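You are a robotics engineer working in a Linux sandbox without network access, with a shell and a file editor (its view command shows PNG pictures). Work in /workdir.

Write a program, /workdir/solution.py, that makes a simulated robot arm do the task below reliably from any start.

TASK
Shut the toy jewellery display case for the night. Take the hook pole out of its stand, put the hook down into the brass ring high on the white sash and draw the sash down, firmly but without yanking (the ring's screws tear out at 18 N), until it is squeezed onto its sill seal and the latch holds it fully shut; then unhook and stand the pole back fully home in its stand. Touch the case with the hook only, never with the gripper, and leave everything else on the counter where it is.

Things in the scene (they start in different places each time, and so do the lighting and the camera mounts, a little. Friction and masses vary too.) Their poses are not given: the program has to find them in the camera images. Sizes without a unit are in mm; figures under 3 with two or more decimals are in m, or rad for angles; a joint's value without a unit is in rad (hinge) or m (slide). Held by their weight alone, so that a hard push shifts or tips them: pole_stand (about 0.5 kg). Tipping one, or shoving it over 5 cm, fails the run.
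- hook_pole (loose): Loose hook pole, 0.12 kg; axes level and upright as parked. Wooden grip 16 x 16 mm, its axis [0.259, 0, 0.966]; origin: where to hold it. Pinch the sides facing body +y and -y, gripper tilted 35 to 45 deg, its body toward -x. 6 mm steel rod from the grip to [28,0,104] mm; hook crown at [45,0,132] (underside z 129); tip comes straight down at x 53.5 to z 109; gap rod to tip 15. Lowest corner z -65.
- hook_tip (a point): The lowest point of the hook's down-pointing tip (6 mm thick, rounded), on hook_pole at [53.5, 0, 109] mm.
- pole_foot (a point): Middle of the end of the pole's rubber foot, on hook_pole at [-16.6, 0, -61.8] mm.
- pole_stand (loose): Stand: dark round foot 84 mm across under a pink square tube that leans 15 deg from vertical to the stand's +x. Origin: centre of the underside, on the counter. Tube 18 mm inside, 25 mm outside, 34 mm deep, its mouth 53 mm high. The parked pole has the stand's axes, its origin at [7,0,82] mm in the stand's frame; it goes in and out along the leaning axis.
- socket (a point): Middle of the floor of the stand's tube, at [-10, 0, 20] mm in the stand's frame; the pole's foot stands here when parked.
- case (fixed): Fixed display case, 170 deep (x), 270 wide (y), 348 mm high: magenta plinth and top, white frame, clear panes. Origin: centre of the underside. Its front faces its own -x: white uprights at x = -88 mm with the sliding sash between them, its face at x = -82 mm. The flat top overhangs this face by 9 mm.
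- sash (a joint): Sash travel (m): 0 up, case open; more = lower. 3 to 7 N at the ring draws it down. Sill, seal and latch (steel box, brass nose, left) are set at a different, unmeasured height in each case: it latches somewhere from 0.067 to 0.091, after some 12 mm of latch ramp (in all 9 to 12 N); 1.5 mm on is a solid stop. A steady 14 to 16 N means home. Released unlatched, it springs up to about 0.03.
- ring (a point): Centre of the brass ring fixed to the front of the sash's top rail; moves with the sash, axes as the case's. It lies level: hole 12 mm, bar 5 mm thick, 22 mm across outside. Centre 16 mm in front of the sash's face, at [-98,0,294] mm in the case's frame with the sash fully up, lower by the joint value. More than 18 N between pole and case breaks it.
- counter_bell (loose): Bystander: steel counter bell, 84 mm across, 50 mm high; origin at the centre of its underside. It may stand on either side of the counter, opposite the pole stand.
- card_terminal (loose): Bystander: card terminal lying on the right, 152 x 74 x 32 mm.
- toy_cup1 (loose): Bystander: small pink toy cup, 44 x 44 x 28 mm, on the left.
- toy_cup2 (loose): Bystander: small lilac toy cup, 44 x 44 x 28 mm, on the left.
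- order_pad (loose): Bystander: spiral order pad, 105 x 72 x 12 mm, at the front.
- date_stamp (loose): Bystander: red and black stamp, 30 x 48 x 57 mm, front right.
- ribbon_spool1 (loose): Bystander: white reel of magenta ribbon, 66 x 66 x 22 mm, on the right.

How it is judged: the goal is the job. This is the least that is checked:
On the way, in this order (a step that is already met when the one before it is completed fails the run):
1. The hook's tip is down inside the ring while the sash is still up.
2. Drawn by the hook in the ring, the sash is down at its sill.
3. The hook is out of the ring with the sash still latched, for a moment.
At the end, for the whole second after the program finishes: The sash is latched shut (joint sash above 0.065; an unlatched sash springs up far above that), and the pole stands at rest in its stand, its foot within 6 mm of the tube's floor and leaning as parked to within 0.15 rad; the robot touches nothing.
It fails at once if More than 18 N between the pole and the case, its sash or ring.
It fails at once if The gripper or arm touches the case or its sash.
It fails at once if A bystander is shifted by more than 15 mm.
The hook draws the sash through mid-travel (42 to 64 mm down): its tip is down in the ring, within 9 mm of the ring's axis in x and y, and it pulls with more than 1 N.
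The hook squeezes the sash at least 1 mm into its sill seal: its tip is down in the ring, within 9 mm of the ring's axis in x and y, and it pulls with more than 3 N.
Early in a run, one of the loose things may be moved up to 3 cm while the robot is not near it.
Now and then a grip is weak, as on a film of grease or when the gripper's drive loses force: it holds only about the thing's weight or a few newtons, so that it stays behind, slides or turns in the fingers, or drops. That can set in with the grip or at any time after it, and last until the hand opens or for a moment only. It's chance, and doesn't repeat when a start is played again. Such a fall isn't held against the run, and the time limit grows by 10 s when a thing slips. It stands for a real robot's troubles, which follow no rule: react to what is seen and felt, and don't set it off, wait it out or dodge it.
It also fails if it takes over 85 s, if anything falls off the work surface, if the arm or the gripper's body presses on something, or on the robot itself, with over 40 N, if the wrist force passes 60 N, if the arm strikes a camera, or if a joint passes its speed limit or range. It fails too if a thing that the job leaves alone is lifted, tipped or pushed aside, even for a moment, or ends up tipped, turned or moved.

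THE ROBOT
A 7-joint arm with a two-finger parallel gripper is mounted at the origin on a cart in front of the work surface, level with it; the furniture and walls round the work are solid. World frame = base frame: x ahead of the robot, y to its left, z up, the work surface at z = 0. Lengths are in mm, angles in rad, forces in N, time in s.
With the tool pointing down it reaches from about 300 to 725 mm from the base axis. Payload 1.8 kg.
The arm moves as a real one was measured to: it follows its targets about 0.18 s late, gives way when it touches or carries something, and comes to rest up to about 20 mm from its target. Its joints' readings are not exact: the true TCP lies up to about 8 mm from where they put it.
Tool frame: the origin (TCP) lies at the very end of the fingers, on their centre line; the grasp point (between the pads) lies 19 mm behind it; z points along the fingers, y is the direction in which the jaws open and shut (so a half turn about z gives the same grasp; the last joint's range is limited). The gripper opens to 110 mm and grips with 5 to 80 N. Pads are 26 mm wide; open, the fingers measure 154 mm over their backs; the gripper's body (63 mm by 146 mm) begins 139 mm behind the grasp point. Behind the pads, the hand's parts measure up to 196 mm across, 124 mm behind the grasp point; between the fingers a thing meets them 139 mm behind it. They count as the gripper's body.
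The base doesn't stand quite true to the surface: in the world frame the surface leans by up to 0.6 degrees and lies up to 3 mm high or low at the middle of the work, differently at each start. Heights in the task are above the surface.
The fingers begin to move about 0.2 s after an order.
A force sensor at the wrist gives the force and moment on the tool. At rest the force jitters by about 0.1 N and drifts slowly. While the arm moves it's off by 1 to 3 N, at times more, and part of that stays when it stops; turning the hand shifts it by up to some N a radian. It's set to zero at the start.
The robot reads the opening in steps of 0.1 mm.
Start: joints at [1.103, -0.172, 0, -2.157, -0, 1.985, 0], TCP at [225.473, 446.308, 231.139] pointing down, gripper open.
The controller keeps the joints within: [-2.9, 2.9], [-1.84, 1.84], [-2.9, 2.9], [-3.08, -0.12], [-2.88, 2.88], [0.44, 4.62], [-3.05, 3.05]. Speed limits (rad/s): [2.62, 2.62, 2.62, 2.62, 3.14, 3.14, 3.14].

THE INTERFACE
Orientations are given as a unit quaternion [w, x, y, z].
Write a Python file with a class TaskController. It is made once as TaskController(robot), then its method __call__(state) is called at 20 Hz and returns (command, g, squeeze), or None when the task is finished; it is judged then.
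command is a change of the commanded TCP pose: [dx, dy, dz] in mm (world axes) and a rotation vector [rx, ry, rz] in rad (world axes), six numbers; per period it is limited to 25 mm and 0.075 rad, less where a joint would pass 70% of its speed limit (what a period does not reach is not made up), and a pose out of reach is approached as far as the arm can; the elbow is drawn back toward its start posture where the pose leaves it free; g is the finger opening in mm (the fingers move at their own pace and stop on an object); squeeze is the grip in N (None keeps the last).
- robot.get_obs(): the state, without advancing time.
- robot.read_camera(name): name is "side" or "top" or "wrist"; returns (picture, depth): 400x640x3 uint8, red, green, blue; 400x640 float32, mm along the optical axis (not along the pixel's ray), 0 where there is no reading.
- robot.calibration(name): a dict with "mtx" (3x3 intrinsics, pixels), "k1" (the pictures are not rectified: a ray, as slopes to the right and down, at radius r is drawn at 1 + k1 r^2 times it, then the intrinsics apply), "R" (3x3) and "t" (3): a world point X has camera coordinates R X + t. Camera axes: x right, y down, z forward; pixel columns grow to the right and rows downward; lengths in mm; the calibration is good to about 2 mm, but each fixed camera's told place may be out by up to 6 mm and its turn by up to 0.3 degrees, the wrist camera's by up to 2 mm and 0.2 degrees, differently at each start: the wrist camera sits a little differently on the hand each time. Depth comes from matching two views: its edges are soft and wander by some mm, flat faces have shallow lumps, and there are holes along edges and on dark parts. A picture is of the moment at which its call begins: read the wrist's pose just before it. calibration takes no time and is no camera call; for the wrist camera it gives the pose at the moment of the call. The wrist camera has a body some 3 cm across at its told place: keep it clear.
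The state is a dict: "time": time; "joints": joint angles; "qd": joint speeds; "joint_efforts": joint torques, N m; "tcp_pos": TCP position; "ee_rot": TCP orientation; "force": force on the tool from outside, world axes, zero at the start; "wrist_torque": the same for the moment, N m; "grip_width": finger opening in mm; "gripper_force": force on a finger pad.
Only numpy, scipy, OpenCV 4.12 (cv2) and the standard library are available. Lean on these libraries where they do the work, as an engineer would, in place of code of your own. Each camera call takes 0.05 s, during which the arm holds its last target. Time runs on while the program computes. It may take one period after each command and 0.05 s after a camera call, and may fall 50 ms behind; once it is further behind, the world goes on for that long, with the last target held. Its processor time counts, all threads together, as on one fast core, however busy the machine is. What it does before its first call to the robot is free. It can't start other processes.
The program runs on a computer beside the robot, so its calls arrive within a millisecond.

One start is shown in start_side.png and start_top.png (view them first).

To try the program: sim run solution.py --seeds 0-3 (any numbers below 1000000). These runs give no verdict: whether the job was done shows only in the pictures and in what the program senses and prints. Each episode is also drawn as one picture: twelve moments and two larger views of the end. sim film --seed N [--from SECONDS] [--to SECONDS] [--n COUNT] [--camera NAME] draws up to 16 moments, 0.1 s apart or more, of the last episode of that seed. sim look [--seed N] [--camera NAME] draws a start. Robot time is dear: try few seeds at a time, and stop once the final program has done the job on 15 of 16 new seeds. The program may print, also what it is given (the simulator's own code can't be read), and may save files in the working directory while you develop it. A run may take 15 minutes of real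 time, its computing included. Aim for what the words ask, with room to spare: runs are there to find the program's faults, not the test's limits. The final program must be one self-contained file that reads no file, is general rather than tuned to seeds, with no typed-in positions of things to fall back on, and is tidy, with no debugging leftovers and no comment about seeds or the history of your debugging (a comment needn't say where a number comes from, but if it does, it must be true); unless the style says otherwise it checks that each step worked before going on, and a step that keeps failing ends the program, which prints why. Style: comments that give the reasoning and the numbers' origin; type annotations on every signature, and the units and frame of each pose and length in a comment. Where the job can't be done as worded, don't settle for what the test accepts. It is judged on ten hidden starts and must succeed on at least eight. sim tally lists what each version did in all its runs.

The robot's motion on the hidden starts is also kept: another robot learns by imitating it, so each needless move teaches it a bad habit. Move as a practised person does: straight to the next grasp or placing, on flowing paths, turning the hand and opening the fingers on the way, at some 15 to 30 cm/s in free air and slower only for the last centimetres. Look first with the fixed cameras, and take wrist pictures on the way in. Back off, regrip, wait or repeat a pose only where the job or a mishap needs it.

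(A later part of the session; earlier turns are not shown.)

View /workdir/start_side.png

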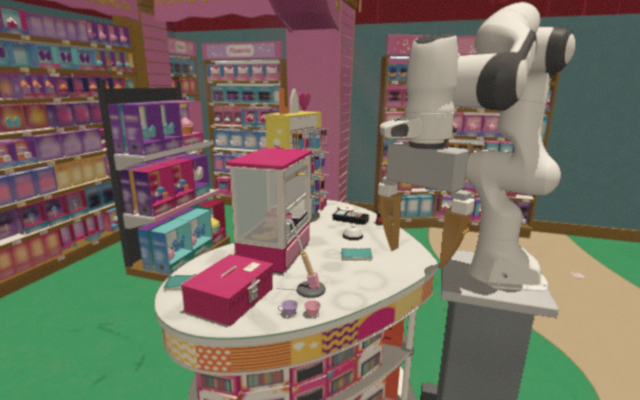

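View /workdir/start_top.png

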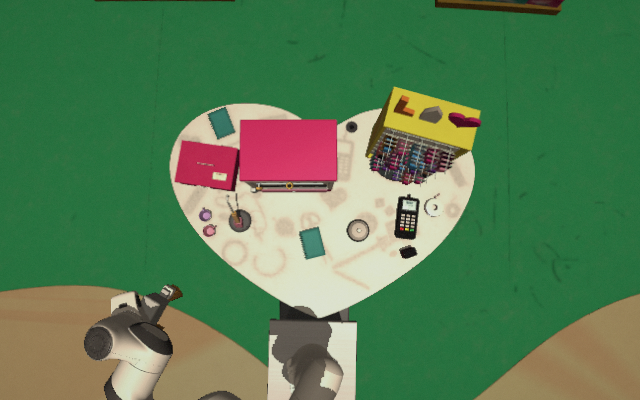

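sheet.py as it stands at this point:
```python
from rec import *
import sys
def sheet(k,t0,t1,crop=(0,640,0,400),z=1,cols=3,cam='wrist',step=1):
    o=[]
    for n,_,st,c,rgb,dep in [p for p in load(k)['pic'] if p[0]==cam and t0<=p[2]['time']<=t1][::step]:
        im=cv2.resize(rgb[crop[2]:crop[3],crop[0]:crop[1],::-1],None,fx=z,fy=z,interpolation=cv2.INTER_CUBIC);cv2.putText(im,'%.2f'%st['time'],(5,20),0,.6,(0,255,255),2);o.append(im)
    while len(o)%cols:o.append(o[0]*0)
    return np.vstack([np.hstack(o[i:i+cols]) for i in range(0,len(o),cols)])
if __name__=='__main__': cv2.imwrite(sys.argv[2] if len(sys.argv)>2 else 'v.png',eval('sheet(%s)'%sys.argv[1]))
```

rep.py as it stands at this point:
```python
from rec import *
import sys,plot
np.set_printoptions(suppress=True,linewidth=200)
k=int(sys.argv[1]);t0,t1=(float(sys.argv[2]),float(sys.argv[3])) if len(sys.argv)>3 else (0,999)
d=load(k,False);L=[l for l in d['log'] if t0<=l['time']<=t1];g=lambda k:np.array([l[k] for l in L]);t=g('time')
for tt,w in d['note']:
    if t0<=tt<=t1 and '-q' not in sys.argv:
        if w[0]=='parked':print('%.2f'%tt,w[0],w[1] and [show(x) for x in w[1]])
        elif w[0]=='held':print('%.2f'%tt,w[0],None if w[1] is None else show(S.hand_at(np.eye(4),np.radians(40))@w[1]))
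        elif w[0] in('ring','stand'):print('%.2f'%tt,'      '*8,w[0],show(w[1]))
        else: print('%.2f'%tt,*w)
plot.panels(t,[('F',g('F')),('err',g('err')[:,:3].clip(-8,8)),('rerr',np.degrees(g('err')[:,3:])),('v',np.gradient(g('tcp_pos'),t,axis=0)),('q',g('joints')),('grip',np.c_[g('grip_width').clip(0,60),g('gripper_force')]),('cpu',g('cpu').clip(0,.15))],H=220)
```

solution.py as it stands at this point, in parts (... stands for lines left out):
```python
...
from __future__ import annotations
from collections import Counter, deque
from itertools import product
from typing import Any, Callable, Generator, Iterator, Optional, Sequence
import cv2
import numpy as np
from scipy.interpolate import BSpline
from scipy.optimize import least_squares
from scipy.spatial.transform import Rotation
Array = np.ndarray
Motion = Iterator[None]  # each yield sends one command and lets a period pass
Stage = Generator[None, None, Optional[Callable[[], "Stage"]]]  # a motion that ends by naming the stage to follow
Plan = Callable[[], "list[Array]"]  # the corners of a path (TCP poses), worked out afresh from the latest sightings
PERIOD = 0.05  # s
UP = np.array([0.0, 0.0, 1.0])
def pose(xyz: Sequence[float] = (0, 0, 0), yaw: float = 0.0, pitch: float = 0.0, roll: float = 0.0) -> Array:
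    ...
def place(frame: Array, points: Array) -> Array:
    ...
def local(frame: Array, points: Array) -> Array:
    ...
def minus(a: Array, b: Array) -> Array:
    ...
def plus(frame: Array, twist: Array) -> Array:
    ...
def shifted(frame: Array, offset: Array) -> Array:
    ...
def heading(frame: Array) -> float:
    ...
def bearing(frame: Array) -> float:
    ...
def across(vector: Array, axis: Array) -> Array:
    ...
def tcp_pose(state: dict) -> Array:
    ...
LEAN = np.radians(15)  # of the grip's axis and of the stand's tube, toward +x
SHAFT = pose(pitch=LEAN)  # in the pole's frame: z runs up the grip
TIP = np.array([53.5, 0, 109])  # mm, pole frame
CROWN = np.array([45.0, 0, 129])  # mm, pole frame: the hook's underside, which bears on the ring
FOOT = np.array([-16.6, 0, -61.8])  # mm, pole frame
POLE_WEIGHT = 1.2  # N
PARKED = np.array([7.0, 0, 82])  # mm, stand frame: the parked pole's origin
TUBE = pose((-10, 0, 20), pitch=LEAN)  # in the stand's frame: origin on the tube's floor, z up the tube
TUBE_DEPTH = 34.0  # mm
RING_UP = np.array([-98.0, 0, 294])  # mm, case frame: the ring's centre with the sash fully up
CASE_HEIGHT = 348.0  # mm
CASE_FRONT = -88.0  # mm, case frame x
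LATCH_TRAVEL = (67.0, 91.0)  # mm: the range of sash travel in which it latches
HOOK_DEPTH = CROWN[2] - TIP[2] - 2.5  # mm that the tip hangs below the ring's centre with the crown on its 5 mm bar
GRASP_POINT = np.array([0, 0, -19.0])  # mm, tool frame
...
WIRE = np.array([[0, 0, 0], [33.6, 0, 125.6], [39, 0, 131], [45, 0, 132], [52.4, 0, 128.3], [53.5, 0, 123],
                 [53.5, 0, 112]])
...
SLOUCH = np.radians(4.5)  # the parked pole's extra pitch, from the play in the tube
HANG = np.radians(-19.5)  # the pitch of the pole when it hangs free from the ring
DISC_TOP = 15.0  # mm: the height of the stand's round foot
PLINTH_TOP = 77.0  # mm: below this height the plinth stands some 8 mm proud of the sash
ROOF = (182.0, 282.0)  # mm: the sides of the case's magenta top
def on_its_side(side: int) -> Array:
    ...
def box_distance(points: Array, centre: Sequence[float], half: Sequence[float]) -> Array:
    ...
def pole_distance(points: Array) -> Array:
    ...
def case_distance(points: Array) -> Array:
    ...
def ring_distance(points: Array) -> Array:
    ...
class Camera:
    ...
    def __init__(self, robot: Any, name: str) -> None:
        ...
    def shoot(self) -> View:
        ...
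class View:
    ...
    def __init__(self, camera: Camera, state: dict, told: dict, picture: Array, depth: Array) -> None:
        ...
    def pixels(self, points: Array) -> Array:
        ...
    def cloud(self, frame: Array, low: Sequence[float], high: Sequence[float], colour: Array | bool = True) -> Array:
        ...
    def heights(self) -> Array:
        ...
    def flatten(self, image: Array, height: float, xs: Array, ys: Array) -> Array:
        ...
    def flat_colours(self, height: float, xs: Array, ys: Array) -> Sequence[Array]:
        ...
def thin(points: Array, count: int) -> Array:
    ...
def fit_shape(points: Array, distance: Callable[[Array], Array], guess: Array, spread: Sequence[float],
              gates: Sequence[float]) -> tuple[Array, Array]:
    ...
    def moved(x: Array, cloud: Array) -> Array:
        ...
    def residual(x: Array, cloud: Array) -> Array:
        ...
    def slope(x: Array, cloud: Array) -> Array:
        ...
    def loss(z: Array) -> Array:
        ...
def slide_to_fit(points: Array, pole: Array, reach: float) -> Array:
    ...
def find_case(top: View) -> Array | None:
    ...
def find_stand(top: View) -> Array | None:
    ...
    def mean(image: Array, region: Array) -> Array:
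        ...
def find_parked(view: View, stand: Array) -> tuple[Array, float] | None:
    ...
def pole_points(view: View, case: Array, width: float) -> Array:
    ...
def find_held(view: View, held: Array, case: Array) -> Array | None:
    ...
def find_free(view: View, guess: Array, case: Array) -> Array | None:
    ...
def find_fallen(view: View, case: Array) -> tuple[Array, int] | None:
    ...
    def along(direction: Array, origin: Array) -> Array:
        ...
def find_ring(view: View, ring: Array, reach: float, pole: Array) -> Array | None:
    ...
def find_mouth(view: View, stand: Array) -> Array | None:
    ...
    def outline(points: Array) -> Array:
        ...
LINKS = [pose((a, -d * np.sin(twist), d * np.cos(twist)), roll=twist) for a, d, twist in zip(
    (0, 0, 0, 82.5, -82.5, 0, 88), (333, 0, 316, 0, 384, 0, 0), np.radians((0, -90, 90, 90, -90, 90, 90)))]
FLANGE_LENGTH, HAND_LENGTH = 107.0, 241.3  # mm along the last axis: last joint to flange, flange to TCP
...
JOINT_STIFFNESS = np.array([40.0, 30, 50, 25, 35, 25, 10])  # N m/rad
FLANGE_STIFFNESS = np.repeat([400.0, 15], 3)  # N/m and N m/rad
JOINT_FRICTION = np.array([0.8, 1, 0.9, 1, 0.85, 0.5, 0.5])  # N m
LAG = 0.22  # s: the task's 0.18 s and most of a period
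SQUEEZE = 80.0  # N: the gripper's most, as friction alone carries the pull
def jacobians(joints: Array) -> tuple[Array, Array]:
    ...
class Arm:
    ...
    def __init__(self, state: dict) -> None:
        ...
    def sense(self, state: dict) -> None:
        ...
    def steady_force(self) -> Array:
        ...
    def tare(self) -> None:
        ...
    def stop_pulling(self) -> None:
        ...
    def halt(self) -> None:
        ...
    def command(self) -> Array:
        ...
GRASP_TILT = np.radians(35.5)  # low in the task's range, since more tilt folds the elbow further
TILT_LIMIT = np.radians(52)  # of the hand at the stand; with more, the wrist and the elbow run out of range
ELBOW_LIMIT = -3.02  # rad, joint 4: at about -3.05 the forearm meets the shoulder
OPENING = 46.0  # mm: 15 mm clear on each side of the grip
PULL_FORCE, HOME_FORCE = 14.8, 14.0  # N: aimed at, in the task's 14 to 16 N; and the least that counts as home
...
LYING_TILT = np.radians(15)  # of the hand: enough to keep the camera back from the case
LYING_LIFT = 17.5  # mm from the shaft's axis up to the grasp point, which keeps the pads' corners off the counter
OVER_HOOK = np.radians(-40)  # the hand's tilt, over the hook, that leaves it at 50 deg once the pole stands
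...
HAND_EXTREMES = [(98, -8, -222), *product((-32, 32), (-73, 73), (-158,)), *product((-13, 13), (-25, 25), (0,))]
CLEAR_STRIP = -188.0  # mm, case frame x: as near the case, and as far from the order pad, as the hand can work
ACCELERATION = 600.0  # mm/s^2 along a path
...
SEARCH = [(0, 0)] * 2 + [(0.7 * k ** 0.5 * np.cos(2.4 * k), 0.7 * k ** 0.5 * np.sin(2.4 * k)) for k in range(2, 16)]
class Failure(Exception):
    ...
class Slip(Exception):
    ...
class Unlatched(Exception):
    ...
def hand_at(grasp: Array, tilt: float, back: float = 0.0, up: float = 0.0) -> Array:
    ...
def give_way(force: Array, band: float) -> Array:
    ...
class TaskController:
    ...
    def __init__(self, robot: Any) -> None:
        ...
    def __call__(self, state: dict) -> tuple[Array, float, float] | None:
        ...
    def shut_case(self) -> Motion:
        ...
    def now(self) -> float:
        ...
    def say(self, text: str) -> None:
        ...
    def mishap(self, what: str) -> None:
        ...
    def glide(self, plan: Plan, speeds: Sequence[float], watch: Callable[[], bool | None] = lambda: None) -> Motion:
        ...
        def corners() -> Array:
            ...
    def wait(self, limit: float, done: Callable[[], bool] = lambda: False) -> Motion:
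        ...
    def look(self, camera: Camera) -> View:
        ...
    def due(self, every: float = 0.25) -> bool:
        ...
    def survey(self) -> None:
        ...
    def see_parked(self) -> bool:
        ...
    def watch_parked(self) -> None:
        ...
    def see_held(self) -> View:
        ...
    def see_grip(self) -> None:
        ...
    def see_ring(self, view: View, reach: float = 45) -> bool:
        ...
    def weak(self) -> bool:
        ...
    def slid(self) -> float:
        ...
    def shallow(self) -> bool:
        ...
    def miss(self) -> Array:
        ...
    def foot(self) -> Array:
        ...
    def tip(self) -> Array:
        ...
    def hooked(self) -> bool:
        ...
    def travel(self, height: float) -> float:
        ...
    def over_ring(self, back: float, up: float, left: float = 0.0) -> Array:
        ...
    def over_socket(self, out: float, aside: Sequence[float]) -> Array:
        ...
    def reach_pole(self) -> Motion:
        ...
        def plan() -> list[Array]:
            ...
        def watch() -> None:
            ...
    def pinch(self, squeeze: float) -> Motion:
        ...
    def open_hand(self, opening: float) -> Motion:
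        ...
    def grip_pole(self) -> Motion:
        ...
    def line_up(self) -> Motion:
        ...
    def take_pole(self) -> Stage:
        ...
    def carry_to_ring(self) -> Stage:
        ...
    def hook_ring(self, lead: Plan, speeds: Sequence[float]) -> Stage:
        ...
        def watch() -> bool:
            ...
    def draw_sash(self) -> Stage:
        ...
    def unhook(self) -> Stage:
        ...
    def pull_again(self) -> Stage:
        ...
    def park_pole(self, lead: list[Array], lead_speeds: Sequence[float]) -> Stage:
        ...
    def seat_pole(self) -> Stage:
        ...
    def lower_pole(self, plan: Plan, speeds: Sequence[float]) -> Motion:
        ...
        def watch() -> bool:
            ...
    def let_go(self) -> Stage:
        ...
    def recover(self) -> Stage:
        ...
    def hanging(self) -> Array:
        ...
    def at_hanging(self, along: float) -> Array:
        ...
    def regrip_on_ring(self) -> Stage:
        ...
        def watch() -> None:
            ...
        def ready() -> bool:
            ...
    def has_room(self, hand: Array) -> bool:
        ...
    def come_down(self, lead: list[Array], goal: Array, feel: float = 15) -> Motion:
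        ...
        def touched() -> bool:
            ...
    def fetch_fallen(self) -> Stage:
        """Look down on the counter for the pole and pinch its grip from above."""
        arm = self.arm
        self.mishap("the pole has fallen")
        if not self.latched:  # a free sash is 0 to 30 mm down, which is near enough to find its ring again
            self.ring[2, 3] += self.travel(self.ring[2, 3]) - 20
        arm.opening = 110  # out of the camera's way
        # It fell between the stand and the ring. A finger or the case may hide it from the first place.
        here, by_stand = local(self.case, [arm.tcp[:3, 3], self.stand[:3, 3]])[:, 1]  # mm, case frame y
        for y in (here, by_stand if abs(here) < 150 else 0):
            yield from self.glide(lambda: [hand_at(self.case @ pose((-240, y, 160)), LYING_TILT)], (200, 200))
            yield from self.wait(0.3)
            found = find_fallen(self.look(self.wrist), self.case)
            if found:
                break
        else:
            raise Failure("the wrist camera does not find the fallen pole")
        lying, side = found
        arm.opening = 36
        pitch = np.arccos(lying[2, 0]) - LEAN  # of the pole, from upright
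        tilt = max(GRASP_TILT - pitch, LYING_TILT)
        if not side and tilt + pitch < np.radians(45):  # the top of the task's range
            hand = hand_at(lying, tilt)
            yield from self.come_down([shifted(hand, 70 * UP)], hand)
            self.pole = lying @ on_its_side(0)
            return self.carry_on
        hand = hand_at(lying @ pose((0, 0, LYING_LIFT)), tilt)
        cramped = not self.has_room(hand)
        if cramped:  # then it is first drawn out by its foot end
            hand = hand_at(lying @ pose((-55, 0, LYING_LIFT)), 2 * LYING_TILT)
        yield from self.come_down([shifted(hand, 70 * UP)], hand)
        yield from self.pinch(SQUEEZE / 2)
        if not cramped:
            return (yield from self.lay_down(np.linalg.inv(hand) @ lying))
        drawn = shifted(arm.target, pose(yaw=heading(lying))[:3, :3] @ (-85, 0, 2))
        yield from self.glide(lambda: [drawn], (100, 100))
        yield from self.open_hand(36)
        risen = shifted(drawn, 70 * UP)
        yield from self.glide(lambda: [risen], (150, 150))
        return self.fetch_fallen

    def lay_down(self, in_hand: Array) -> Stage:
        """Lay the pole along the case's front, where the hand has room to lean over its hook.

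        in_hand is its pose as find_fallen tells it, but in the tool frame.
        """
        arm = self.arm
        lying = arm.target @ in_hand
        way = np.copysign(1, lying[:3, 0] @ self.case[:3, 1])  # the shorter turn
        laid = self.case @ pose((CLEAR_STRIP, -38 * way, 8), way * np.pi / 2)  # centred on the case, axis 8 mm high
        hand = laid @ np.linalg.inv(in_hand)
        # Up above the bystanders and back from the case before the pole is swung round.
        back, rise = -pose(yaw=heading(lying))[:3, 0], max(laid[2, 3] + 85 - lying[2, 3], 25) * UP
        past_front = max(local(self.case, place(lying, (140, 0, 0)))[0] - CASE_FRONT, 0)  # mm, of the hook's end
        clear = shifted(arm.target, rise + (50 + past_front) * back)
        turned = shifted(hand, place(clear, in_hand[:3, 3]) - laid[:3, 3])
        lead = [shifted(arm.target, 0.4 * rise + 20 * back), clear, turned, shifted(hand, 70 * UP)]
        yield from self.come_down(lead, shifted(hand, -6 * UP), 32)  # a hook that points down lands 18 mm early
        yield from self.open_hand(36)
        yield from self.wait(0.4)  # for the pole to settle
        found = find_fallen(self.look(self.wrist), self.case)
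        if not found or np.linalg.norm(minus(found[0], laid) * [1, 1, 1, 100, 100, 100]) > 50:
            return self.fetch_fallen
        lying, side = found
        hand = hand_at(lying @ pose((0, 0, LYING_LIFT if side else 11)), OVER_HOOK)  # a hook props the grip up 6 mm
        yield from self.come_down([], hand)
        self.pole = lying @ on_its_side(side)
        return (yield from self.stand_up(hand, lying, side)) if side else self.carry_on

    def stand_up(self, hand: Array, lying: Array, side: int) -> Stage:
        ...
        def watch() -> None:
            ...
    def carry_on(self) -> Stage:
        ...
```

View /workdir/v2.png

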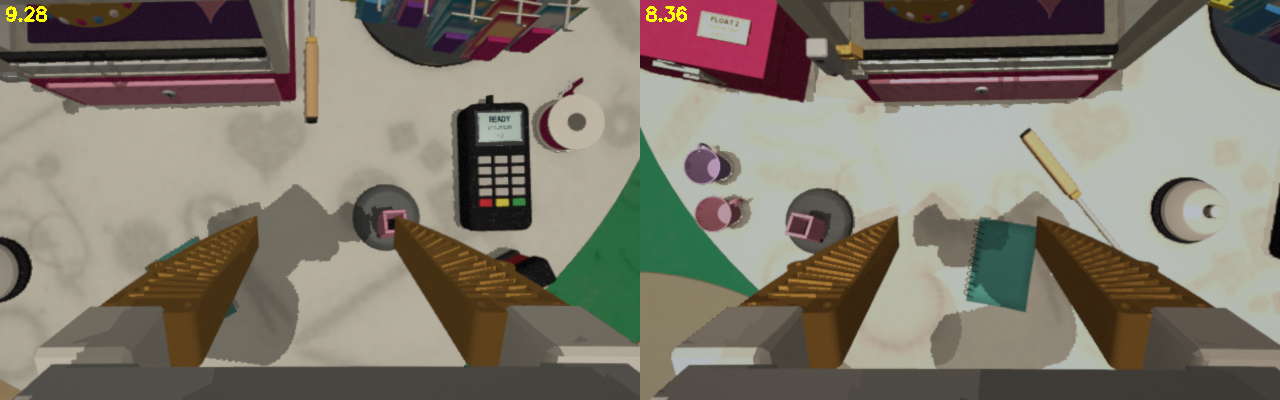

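```bash
cd /workdir && python - <<'EOF'
s=open('solution.py').read()
def rep(a,b):
    global s
    assert s.count(a)==1,a
    s=s.replace(a,b)
rep("""        hand = hand_at(lying @ pose((0, 0, LYING_LIFT)), tilt)
        cramped = not self.has_room(hand)
        if cramped:  # then it is first drawn out by its foot end
            hand = hand_at(lying @ pose((-55, 0, LYING_LIFT)), 2 * LYING_TILT)
        yield from self.come_down([shifted(hand, 70 * UP)], hand)
        yield from self.pinch(SQUEEZE / 2)
        if not cramped:
            return (yield from self.lay_down(np.linalg.inv(hand) @ lying))
""","""        # Take the first pinch with room for the hand: its place along the shaft (mm) and its tilt.
        steep = 2 * LYING_TILT
        for along, tilt in ((0, tilt), (0, -LYING_TILT), (20, -steep), (-40, steep), (-66, steep)):
            hand = hand_at(lying @ pose((along, 0, LYING_LIFT)), tilt)
            if self.has_room(hand):
                break
        yield from self.come_down([shifted(hand, 70 * UP)], hand)
        yield from self.pinch(SQUEEZE / 2)
        if along >= 0:
            return (yield from self.lay_down(np.linalg.inv(hand) @ lying))
        # Held by its foot end it can only be drawn out, to be fetched again from there.
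""")
rep("""        back, rise = -pose(yaw=heading(lying))[:3, 0], max(""","""        back, rise = -self.case[:3, 0], max(""")
open('solution.py','w').write(s)
EOF
cat solution.py injC.py devtail.py > devA.py; cat solution.py injD.py devtail.py > devB.py
(sim run devA.py --seeds 10 > A.txt 2>&1 &  sleep 2; sim run devB.py --seeds 8 > B.txt 2>&1; wait); cat A.txt B.txt | sed 's/tip \[.*\] F/F/'
```

```text
seed 10: ran (79.8 s, 0.85 s of it while the program computed)
  peaks (forces smoothed over 0.04 s; joint_speed as a share of its limit): {'wrist_N': 4.25, 'joint_speed': 0.66}
  printed:
    /workdir/data/r_1799221958506_3688.pkl
       5.31 grasped F [-0.   0.1 -0.7] grasp@ [-0.4 -1.9 -2.2] tcp/case [-205.8 -244.5   65.3]
    INJECT 6.32
    7.3 s: the pole is not where it was held
       7.32 recover F [ 0.1 -0.7  0.8] grasp@ [-0.7 -1.5  0.1] tcp/case [-190.6 -101.1  196.7]
       7.57 stopped F [-0.1  1.2  1.7] grasp@ [-0.7 -1.5  0.1] tcp/case [-194.6  -89.7  200.1]
       7.57 open F [-0.1  1.2  1.7] grasp@ [-0.7 -1.5  0.1] tcp/case [-194.6  -89.7  200.1]
       8.17 fetch F [-0.2  0.7  1. ] grasp@ [-0.7 -1.5  0.1] tcp/case [-193.5 -100.6  196.7]
    8.2 s: the pole has fallen
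       9.57 fallen None 
       10.99 fallen [-6.870e+01 -1.548e+02  6.900e+00 -9.200e+00  1.000e-01  0.000e+00] 0.0
       10.99 down F [0.2 0.7 0.6] grasp@ [-0.7 -1.5  0.1] tcp/case [-233.3 -246.8  140.7]
       15.78 open F [-0.2 -0.5  0.6] grasp@ [-0.7 -1.5  0.1] tcp/case [-204.5 -147.6    8.4]
       17.18 fetch F [0.  0.1 0.4] grasp@ [-0.7 -1.5  0.1] tcp/case [-207.3 -145.5   70.2]
    17.2 s: the pole has fallen
       18.43 fallen [-156.6 -153.9    8.9   -7.6    0.     0. ] -1.0
       18.43 down F [-0.3  0.1  0.3] grasp@ [-0.7 -1.5  0.1] tcp/case [-236.9 -144.8  140.2]
       21.73 lay F [-0.1  0.1  0.6] grasp@ [-0.7 -1.5  0.1] tcp/case [-152.  -154.3    7. ]
       21.73 down F [-0.1  0.1  0.6] grasp@ [-0.7 -1.5  0.1] tcp/case [-152.  -154.3    7. ]
       28.38 open F [-0.9  0.1  3. ] grasp@ [-0.7 -1.5  0.1] tcp/case [-188.    33.     7.7]
       29.13 fallen [-1.851e+02  3.880e+01  9.400e+00 -9.690e+01 -1.000e-01  0.000e+00] -1.0
       29.13 down F [0.4 0.2 1.3] grasp@ [-0.7 -1.5  0.1] tcp/case [-187.9   33.3    7.1]
       33.52 stand up F [0.  0.4 0.6] grasp@ [-0.7 -1.5  0.1] tcp/case [-183.9   51.2   12.1]
       33.82 down F [-0.2  0.6  0.2] grasp@ [-0.7 -1.5  0.1] tcp/case [-183.8   51.2   12.1]
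       45.17 open F [-0.5 -0.6  2.8] grasp@ [-0.7 -1.5  0.1] tcp/case [-187.2   37.9   48.8]
       45.52 free [-184.2   45.4   64.2  -51.4  -12.     3.3] 
       45.82 free None 
       46.12 free None 
       46.42 free None 
       46.72 free None 
       47.02 free None 
       47.32 free None 
       47.62 free None 
       47.92 free None 
       48.22 free None 
       48.52 free None 
       48.82 free None 
       49.12 free None 
       49.22 fetch F [ 0.4 -0.3  1.5] grasp@ [-0.7 -1.5  0.1] tcp/case [-174.1   35.3   52.8]
    49.2 s: the pole has fallen
       51.62 fallen [-1.659e+02 -1.000e-01  1.000e+01 -7.150e+01 -4.000e-01 -0.000e+00] -1.0
       51.62 down F [0.1 0.  1.5] grasp@ [-0.7 -1.5  0.1] tcp/case [-235.2   35.8  142.9]
       56.24 lay F [ 0.4 -0.3  0.4] grasp@ [-0.7 -1.5  0.1] tcp/case [-163.6   -4.4    8.7]
       56.24 down F [ 0.4 -0.3  0.4] grasp@ [-0.7 -1.5  0.1] tcp/case [-163.6   -4.4    8.7]
       59.99 open F [-0.6  0.7  4.7] grasp@ [-0.7 -1.5  0.1] tcp/case [-187.8   33.3    8.6]
       60.74 fallen [-186.8   38.2    9.4  -95.7   -0.2    0. ] -1.0
       60.74 down F [0.1 0.  1.4] grasp@ [-0.7 -1.5  0.1] tcp/case [-187.7   33.4    8.5]
       65.00 stand up F [ 0.2 -0.   0. ] grasp@ [-0.7 -1.5  0.1] tcp/case [-185.8   50.3   12.2]
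       65.30 down F [-0.3  0.1  0.4] grasp@ [-0.7 -1.5  0.1] tcp/case [-185.7   50.6   12.4]
       74.45 open F [-0.1  0.2  3.3] grasp@ [-0.7 -1.5  0.1] tcp/case [-187.8   36.9   52. ]
       74.80 free [-182.9   46.2   65.3  -50.1  -12.3   -3.3] 
       75.10 free None 
       75.40 free None 
       75.70 free None 
       76.00 free None 
       76.30 free None 
       76.60 free None 
       76.90 free None 
       77.20 free None 
       77.50 free None 
       77.80 free None 
       78.10 free None 
       78.40 free None 
       78.50 fetch F [-1.   1.   1.4] grasp@ [-0.7 -1.5  0.1] tcp/case [-174.6   36.5   52.1]
    78.5 s: the pole has fallen
    78.5 s: giving up: time after time the pole has fallen
seed 10 drawn, picture: /workdir/pics/film_37_10.png
1 run
seed 8: ran (79.98 s, 1.13 s of it while the program computed)
  peaks (forces smoothed over 0.04 s; joint_speed as a share of its limit): {'wrist_N': 19.63, 'joint_speed': 0.65}
  printed:
    /workdir/data/r_1799221960474_3695.pkl
       3.70 grasped F [ 0.1  0.1 -0.6] grasp@ [ 2.2 -0.4 -1.9] tcp/case [-204.9  201.3   64.2]
    INJECT 5.45
    6.0 s: the pole slid in the fingers
       6.00 recover F [ 0.2 -0.7  0.5] grasp@ [-29.2  -0.6  76.9] tcp/case [-173.6   14.6  196.4]
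       6.26 stopped F [ 1.4  0.4 -0.4] grasp@ [-29.2  -0.6  76.9] tcp/case [-154.    17.   179.8]
       6.26 open F [ 1.4  0.4 -0.4] grasp@ [-29.2  -0.6  76.9] tcp/case [-154.    17.   179.8]
       6.86 fetch F [-0.5 -0.6  0.1] grasp@ [-29.2  -0.6  76.9] tcp/case [-178.6   12.5  196.4]
    6.9 s: the pole has fallen
       8.41 fallen [-1.576e+02 -7.430e+01  9.700e+00 -1.497e+02  1.000e-01 -0.000e+00] 0.0
       8.41 down F [0.4 0.  0.3] grasp@ [-29.2  -0.6  76.9] tcp/case [-234.4   14.   140.2]
       16.01 lay F [ 0.4 -0.6  0.5] grasp@ [-29.2  -0.6  76.9] tcp/case [-151.9  -72.2    9.2]
       16.01 down F [ 0.4 -0.6  0.5] grasp@ [-29.2  -0.6  76.9] tcp/case [-151.9  -72.2    9.2]
       21.21 open F [ 0.4 -0.5  3.3] grasp@ [-29.2  -0.6  76.9] tcp/case [-187.6   43.2    8.2]
       21.96 fallen [-185.9   31.6    7.2  -85.    -0.7    0. ] 1.0
       21.96 down F [ 0.1 -0.3  1.2] grasp@ [-29.2  -0.6  76.9] tcp/case [-187.4   43.1    7.3]
       24.89 stand up F [-0.3 -0.1  0.4] grasp@ [-29.2  -0.6  76.9] tcp/case [-185.    43.9   10. ]
       25.19 down F [-0.2  0.3  0.4] grasp@ [-29.2  -0.6  76.9] tcp/case [-184.7   44.1   10.2]
       29.99 open F [-0.3 -0.6  5.4] grasp@ [-29.2  -0.6  76.9] tcp/case [-186.8   33.3   51.5]
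       30.34 free [-182.5   30.5   65.7   50.6  -14.9   -0.4] 
       30.64 free [-178.    34.8   65.8   51.1   -9.6   -0. ] 
       30.94 free [-175.1   40.8   66.1   29.8   11.    -1.9] 
       31.24 free None 
       31.54 free None 
       31.84 free [-160.8   40.6   63.1   46.9   28.7    5.8] 
       32.14 free [-157.2   39.6   69.1   49.6   39.1    7. ] 
       32.46 free [-156.8   39.4   69.    52.7   38.7    8.6] 
       32.76 free [-157.3   42.6   72.4   53.5   43.7    4.6] 
       33.06 free None 
       33.36 free None 
       33.66 free [-153.2   46.9   75.5   49.2   41.2   -2.4] 
       33.96 free [-148.3   48.4   79.    54.9   39.    -0. ] 
       34.26 free None 
       34.56 free None 
       35.31 close F [-0.2 -1.3  2.3] grasp@ [-29.2  -0.6  76.9] tcp/case [-137.1   59.7   68.8]
    37.6 s: the pole is not where it was held
       37.61 recover F [-0.4  0.5 -1.7] grasp@ [ 0.2  0.  -0. ] tcp/case [-145.4   48.6  177.9]
       37.86 stopped F [ 0.4  0.  -1.6] grasp@ [ 0.2  0.  -0. ] tcp/case [-139.2   57.3  181.4]
       37.86 open F [ 0.4  0.  -1.6] grasp@ [ 0.2  0.  -0. ] tcp/case [-139.2   57.3  181.4]
       38.51 fetch F [ 0.4  0.2 -0.9] grasp@ [ 0.2  0.  -0. ] tcp/case [-138.7   56.6  181. ]
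    38.5 s: the pole has fallen
       41.56 fallen [-90.8 149.3   5.7  96.7   0.6   0. ] -1.0
       41.56 down F [ 0.2 -0.  -0.3] grasp@ [ 0.2  0.  -0. ] tcp/case [-232.4   53.4  137.9]
       47.62 lay F [0.1 0.1 0.8] grasp@ [ 0.2  0.  -0. ] tcp/case [-90.3 159.1   7. ]
       47.62 down F [0.1 0.1 0.8] grasp@ [ 0.2  0.  -0. ] tcp/case [-90.3 159.1   7. ]
       51.97 open F [-0.6  0.9  3.2] grasp@ [ 0.2  0.  -0. ] tcp/case [-188.  -28.    6.]
       52.72 fallen [-188.2  -38.     8.    95.4    0.7   -0. ] -1.0
       52.72 down F [0.2 0.1 1.3] grasp@ [ 0.2  0.  -0. ] tcp/case [-187.1  -28.     6.3]
       55.02 stand up F [-0.2  0.2  0.1] grasp@ [ 0.2  0.  -0. ] tcp/case [-188.8  -49.4   10.7]
       55.33 down F [-0.3 -0.2  0.4] grasp@ [ 0.2  0.  -0. ] tcp/case [-188.3  -49.3   10.7]
       60.33 open F [-1.7 -0.5  4.7] grasp@ [ 0.2  0.  -0. ] tcp/case [-189.2  -39.7   49.7]
       60.67 free [-188.4  -37.7   61.9  -40.1  -13.9   -0.8] 
       60.98 free [-189.5  -36.3   61.9  -39.3  -16.1   -0.6] 
       61.27 free [-187.6  -37.4   62.5  -39.8  -15.4   -0.7] 
       61.58 free [-185.9  -38.2   63.5  -39.4  -14.9   -0.7] 
       61.88 free [-186.1  -36.7   64.3  -39.7  -16.6   -0.6] 
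       62.17 free [-184.6  -37.    64.8  -39.3  -16.3   -0.6] 
       62.48 free [-1.829e+02 -3.600e+01  6.580e+01 -3.880e+01 -1.490e+01 -1.000e-01] 
       62.77 free [-1.832e+02 -3.520e+01  6.570e+01 -3.910e+01 -1.510e+01  1.000e-01] 
       63.08 free [-183.8  -34.1   65.7  -39.4  -15.3   -0.2] 
       63.38 free [-184.   -34.    65.2  -38.8  -15.7   -0.4] 
       63.67 free [-184.4  -33.7   64.7  -39.1  -15.8   -0.3] 
       63.98 free [-184.5  -34.1   64.3  -38.6  -15.9   -0.2] 
       64.28 free [-184.3  -33.5   64.   -38.9  -15.5   -0.4] 
       64.58 free [-184.2  -33.1   63.4  -38.9  -15.2   -0.3] 
       64.88 free [-184.8  -33.2   62.7  -39.   -14.9   -0.7] 
       65.17 free [-185.7  -32.6   62.3  -40.1  -15.2   -0.9] 
       65.47 free [-185.2  -32.8   62.5  -39.6  -15.2   -0.8] 
       65.72 close F [0.3 1.  0.6] grasp@ [ 0.2  0.  -0. ] tcp/case [-172.3  -45.1   52.1]
       68.88 over ring F [0. 0. 0.] grasp@ [ 5.  -1.   2.6] tcp/case [-134.9   10.6  176.3]
    72.6 s: the sash is home, 81 mm down, under 14.0 N
       72.92 home F [-1.3  0.5  8.6] grasp@ [ 4.9 -1.1  2.5] tcp/case [-130.6    9.5   72.2]
       72.92 lower F [-1.3  0.5  8.6] grasp@ [ 4.9 -1.1  2.5] tcp/case [-130.6    9.5   72.2]
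       77.73 stopped F [-1.3 -0.8  4.1] grasp@ [ 4.8 -1.   2.7] tcp/case [-211.9  194.4   65.5]
       77.73 open F [-1.3 -0.8  4.1] grasp@ [ 4.8 -1.   2.7] tcp/case [-211.9  194.4   65.5]
    78.7 s: done: the sash is latched and the pole is in its stand, 0.5 mm from fully home
seed 8 drawn, picture: /workdir/pics/film_38_8.png
1 run
```

```bash
cd /workdir && OMP_NUM_THREADS=1 python - <<'EOF'
from sheet import *
np.set_printoptions(suppress=True,linewidth=200)
c=(120,520,0,400)
cv2.imwrite('v2.png',np.vstack([sheet(-2,45.3,46.5,cols=4,crop=c)[:400],sheet(-1,30.1,31.3,cols=4,crop=c)[:400],sheet(-1,60.5,63.9,cols=4,crop=c,step=3)[:400]]))
for k,t0 in((-2,45.17),(-1,29.99),(-1,60.33)):
    d=load(k,False)
    for l in d['log']:
        if t0-.35<l['time']<t0+.9: print('%.2f'%l['time'],show(S.tcp_pose(l)@S.pose(roll=np.pi)),show(l['target']@S.pose(roll=np.pi)),l['F'].round(1),round(l['grip_width'],1))
    print()
EOF
OMP_NUM_THREADS=1 python rep.py -2 17 50 -q
```

View /workdir/v2.png

View /workdir/v.png

```text
44.87 [568.2  77.5  56.4  39.  -49.7  -0.1] [568.2  78.   50.8  38.9 -49.9  -0. ] [ 0.7 -0.1  0.6] 8.1
44.92 [567.7  77.8  54.6  39.  -49.7   0. ] [568.2  78.   49.6  38.9 -49.9  -0. ] [ 0.4 -0.4  0.3] 8.1
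44.97 [567.2  78.1  52.7  38.9 -49.7   0.1] [568.2  78.   49.1  38.9 -49.9  -0. ] [ 0.5 -0.7  0.4] 8.1
45.02 [567.3  78.7  52.7  38.9 -50.    0.2] [568.2  78.   49.1  38.9 -49.9  -0. ] [ 0.2 -0.7  1. ] 8.1
45.07 [567.6  78.9  52.6  38.9 -50.2   0.2] [568.2  78.   49.1  38.9 -49.9  -0. ] [-0.  -0.6  2. ] 8.2
45.12 [567.9  79.1  52.7  38.7 -50.4   0.3] [568.2  78.   49.1  38.9 -49.9  -0. ] [-0.3 -0.5  2.4] 8.2
45.17 [568.3  79.2  52.7  38.5 -50.5   0.5] [568.3  79.2  52.7  38.5 -50.5   0.5] [-0.5 -0.6  2.8] 8.2
45.22 [568.6  79.4  52.7  38.4 -50.6   0.6] [568.3  79.2  52.7  38.5 -50.5   0.5] [-0.6 -0.9  3. ] 3.9
45.27 [568.9  79.7  52.9  38.3 -50.6   0.7] [568.3  79.2  52.7  38.5 -50.5   0.5] [-0.4 -0.9  2.2] 2.5
45.32 [568.9  80.   53.1  38.4 -50.7   0.7] [568.3  79.2  52.7  38.5 -50.5   0.5] [ 0.  -0.3  0.8] 2.1
45.37 [568.9  79.9  52.8  38.4 -50.6   0.6] [568.3  79.2  52.7  38.5 -50.5   0.5] [-0.3  0.1  0.8] 1.8
45.42 [568.9  79.8  52.7  38.4 -50.6   0.6] [568.3  79.2  52.7  38.5 -50.5   0.5] [-0.3 -0.2  1.7] 11.2
45.52 [569.3  79.8  53.1  38.6 -50.6   0.4] [568.2  79.3  52.7  37.8 -50.    0.8] [0.3 0.1 1.4] 47.2
45.57 [569.6  79.7  53.7  38.6 -50.6   0.4] [568.1  79.3  52.7  37.  -49.4   1.1] [0.3 0.3 1.6] 58.2
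45.62 [569.9  79.5  54.2  38.6 -50.6   0.4] [568.   79.3  52.8  35.8 -48.6   1.6] [0.4 0.2 1.9] 61.9
45.67 [570.   78.5  53.5  38.3 -50.3   0.4] [567.9  79.4  52.9  34.4 -47.6   2.1] [0.3 0.1 2.3] 63.3
45.72 [569.7  77.1  52.3  38.  -49.8   0.4] [567.7  79.5  53.   32.8 -46.4   2.6] [ 0.2 -0.1  1.8] 63.8
45.82 [569.   75.9  51.1  36.5 -48.5   0.9] [567.5  79.6  53.2  29.7 -44.1   3.4] [-0.1 -0.4  1.2] 63.9
45.87 [568.9  77.   51.9  35.2 -48.    1.6] [567.4  79.6  53.3  28.2 -43.    3.8] [-0.2 -0.4  1.1] 64.0
45.92 [569.   78.5  53.1  34.1 -47.6   2.1] [567.3  79.7  53.3  26.7 -41.9   4. ] [ 0.1 -0.1  1.3] 64.0
45.97 [569.1  79.4  53.5  32.4 -46.7   3. ] [567.2  79.7  53.4  25.3 -40.8   4.2] [0.2 0.4 1.6] 64.0
46.02 [569.3  79.8  53.8  30.4 -45.5   3.7] [567.1  79.8  53.5  23.8 -39.7   4.4] [-0.3  0.4  1.6] 64.0

29.64 [531.3 111.8  60.5 -40.  -49.3   0.1] [529.5 110.7  55.4 -40.  -49.3  -0. ] [ 0.  -0.3  0.1] 12.8
29.69 [531.7 112.   60.7 -39.9 -49.4   0.1] [529.5 110.7  54.2 -40.  -49.3  -0. ] [ 0.1 -0.4  0.5] 12.8
29.74 [532.  112.   60.8 -39.9 -49.5   0.1] [529.5 110.7  52.9 -40.  -49.3  -0. ] [ 0.3 -0.2  0.7] 12.8
29.79 [532.2 111.8  60.5 -39.9 -49.6   0.1] [529.5 110.7  51.7 -40.  -49.3  -0. ] [ 0.3 -0.2  0.8] 12.8
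29.84 [532.  111.4  59.7 -40.  -49.6   0.2] [529.5 110.7  50.4 -40.  -49.3  -0. ] [ 0.2 -0.3  0.9] 12.8
29.89 [531.6 110.9  58.4 -40.  -49.6   0.1] [529.5 110.7  49.2 -40.  -49.3  -0. ] [ 0.2 -0.7  1.1] 12.8
29.94 [531.1 110.5  56.6 -40.  -49.6   0.1] [529.5 110.7  47.9 -40.  -49.3  -0. ] [ 0.1 -0.6  1.2] 12.8
29.99 [530.8 110.3  54.8 -39.9 -49.6   0. ] [530.8 110.3  54.8 -39.9 -49.6   0. ] [-0.3 -0.6  5.4] 12.8
30.04 [531.5 110.5  55.1 -39.9 -49.8   0.2] [530.8 110.3  54.8 -39.9 -49.6   0. ] [-0.7 -0.8  7.1] 11.4
30.09 [531.6 110.6  55.1 -39.9 -49.8   0.2] [530.8 110.3  54.8 -39.9 -49.6   0. ] [-1.4 -0.7  4.6] 11.4
30.14 [531.5 110.4  55.1 -39.9 -49.9   0.2] [530.8 110.3  54.8 -39.9 -49.6   0. ] [-1.5 -0.6  4.5] 11.4
30.19 [531.2 110.2  55.  -40.  -49.8   0.2] [530.8 110.3  54.8 -39.9 -49.6   0. ] [-1.  -0.2  4.9] 11.4
30.24 [531.2 110.3  55.  -40.  -49.8   0.1] [530.8 110.3  54.8 -39.9 -49.6   0. ] [-0.3 -0.2  3.7] 20.7
30.34 [531.  109.9  54.4 -39.9 -49.8   0. ] [530.7 110.3  54.9 -39.2 -49.2  -0.3] [-0.1 -0.3  1.7] 54.0
30.39 [530.8 109.6  54.4 -40.  -49.8   0. ] [530.6 110.3  54.9 -38.4 -48.6  -0.6] [-0.  -0.4  1.7] 60.4
30.44 [530.7 109.3  54.3 -40.  -49.8   0. ] [530.5 110.2  55.  -37.2 -47.8  -1.1] [ 0.2 -0.3  1.9] 62.8
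30.49 [530.6 109.5  53.8 -39.7 -49.6  -0.2] [530.4 110.2  55.1 -35.7 -46.7  -1.6] [0.1 0.1 1.6] 63.6
30.54 [530.6 110.1  53.  -39.2 -49.2  -0.5] [530.2 110.1  55.2 -34.1 -45.6  -2.1] [-0.1  0.1  1.1] 63.9
30.64 [531.3 111.5  51.3 -37.2 -47.9  -1.3] [530.  110.   55.3 -31.  -43.3  -3. ] [ 0.3 -0.2  1.2] 64.0
30.69 [531.8 111.9  51.2 -36.1 -47.1  -1.6] [529.9 110.   55.4 -29.5 -42.2  -3.3] [0.6 0.1 1. ] 64.0
30.74 [532.5 111.4  52.1 -35.2 -46.4  -1.9] [529.8 110.   55.5 -28.  -41.1  -3.6] [0.7 0.3 0.8] 64.0
30.79 [532.9 111.3  52.7 -33.7 -45.5  -2.4] [529.7 109.9  55.6 -26.6 -40.1  -3.8] [0.3 0.1 0.8] 64.0
30.84 [532.9 111.4  53.2 -31.9 -44.2  -2.9] [529.6 109.9  55.7 -25.1 -39.   -3.9] [0.1 0.7 0.7] 64.0

60.02 [530.8  28.1  57.9  49.9 -50.7  -0.1] [529.2  28.6  51.5  50.  -50.7  -0. ] [0.5 0.3 0.7] 13.2
60.08 [530.5  27.9  56.8  50.  -50.6  -0.2] [529.2  28.6  50.3  50.  -50.7  -0. ] [0.5 0.2 0.3] 13.2
60.12 [530.2  27.9  55.8  50.  -50.6  -0.2] [529.2  28.6  49.   50.  -50.7  -0. ] [0.8 0.2 0.3] 13.2
60.17 [529.7  28.1  54.6  50.  -50.6  -0.2] [529.2  28.6  47.8  50.  -50.7  -0. ] [0.7 0.1 0.2] 13.2
60.23 [529.2  28.5  53.1  50.  -50.6  -0.1] [529.2  28.6  47.2  50.  -50.7  -0. ] [ 0.2 -0.1  0.4] 13.2
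60.27 [529.7  29.1  53.   50.  -50.9  -0.1] [529.2  28.6  47.2  50.  -50.7  -0. ] [-0.3 -0.4  2.2] 13.2
60.33 [530.1  29.   53.   50.  -51.   -0.1] [530.1  29.   53.   50.  -51.   -0.1] [-1.7 -0.5  4.7] 13.2
60.38 [530.1  29.   52.9  50.  -51.2  -0.1] [530.1  29.   53.   50.  -51.   -0.1] [-2.8 -0.6  6.6] 12.3
60.42 [530.1  28.9  52.9  49.9 -51.3   0.1] [530.1  29.   53.   50.  -51.   -0.1] [-2.8 -1.   7.6] 12.3
60.48 [530.   28.8  53.   49.8 -51.4   0.2] [530.1  29.   53.   50.  -51.   -0.1] [-2.8 -1.   7.1] 12.3
60.52 [529.9  28.6  52.9  49.7 -51.4   0.2] [530.1  29.   53.   50.  -51.   -0.1] [-2.8 -0.7  7.7] 12.3
60.58 [530.   28.7  52.4  49.6 -51.3   0.3] [530.1  29.   53.   50.  -51.   -0.1] [-1.  -0.2  5.3] 21.4
60.67 [529.5  30.   50.4  49.8 -51.1   0.2] [530.1  29.   53.   49.3 -50.5   0.2] [0.2 0.4 0.9] 54.4
60.73 [529.2  30.9  49.9  50.  -51.    0.1] [530.   29.   53.1  48.4 -49.9   0.5] [0.1 0.7 0.6] 60.6
60.77 [529.1  31.3  49.8  50.1 -50.9   0. ] [529.9  29.1  53.1  47.3 -49.1   1. ] [0.1 0.8 0.8] 62.8
60.83 [529.4  31.   50.   50.  -50.8   0.1] [529.7  29.1  53.2  45.8 -48.1   1.6] [0.  0.9 1.1] 63.6
60.88 [530.   30.   50.3  49.4 -50.6   0.3] [529.6  29.1  53.3  44.2 -46.9   2.1] [0.1 0.8 1. ] 63.9
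60.98 [531.7  26.9  50.1  47.3 -49.6   1.2] [529.3  29.2  53.4  41.1 -44.6   3. ] [-0.3 -0.2  0.7] 64.0
61.02 [532.3  26.   49.7  46.2 -48.8   1.6] [529.1  29.2  53.5  39.6 -43.5   3.4] [ 0.4 -0.7  0.5] 64.0
61.08 [532.6  26.6  49.9  45.3 -48.    1.9] [529.   29.2  53.6  38.1 -42.4   3.6] [0.9 0.1 1.2] 64.0
61.12 [532.7  27.4  49.9  43.8 -46.9   2.5] [528.9  29.2  53.7  36.6 -41.3   3.9] [0.8 0.2 1.5] 64.0
61.17 [532.4  28.4  49.8  42.1 -45.5   3.2] [528.8  29.2  53.7  35.2 -40.2   4.1] [ 0.3 -0.4  1. ] 64.0
```

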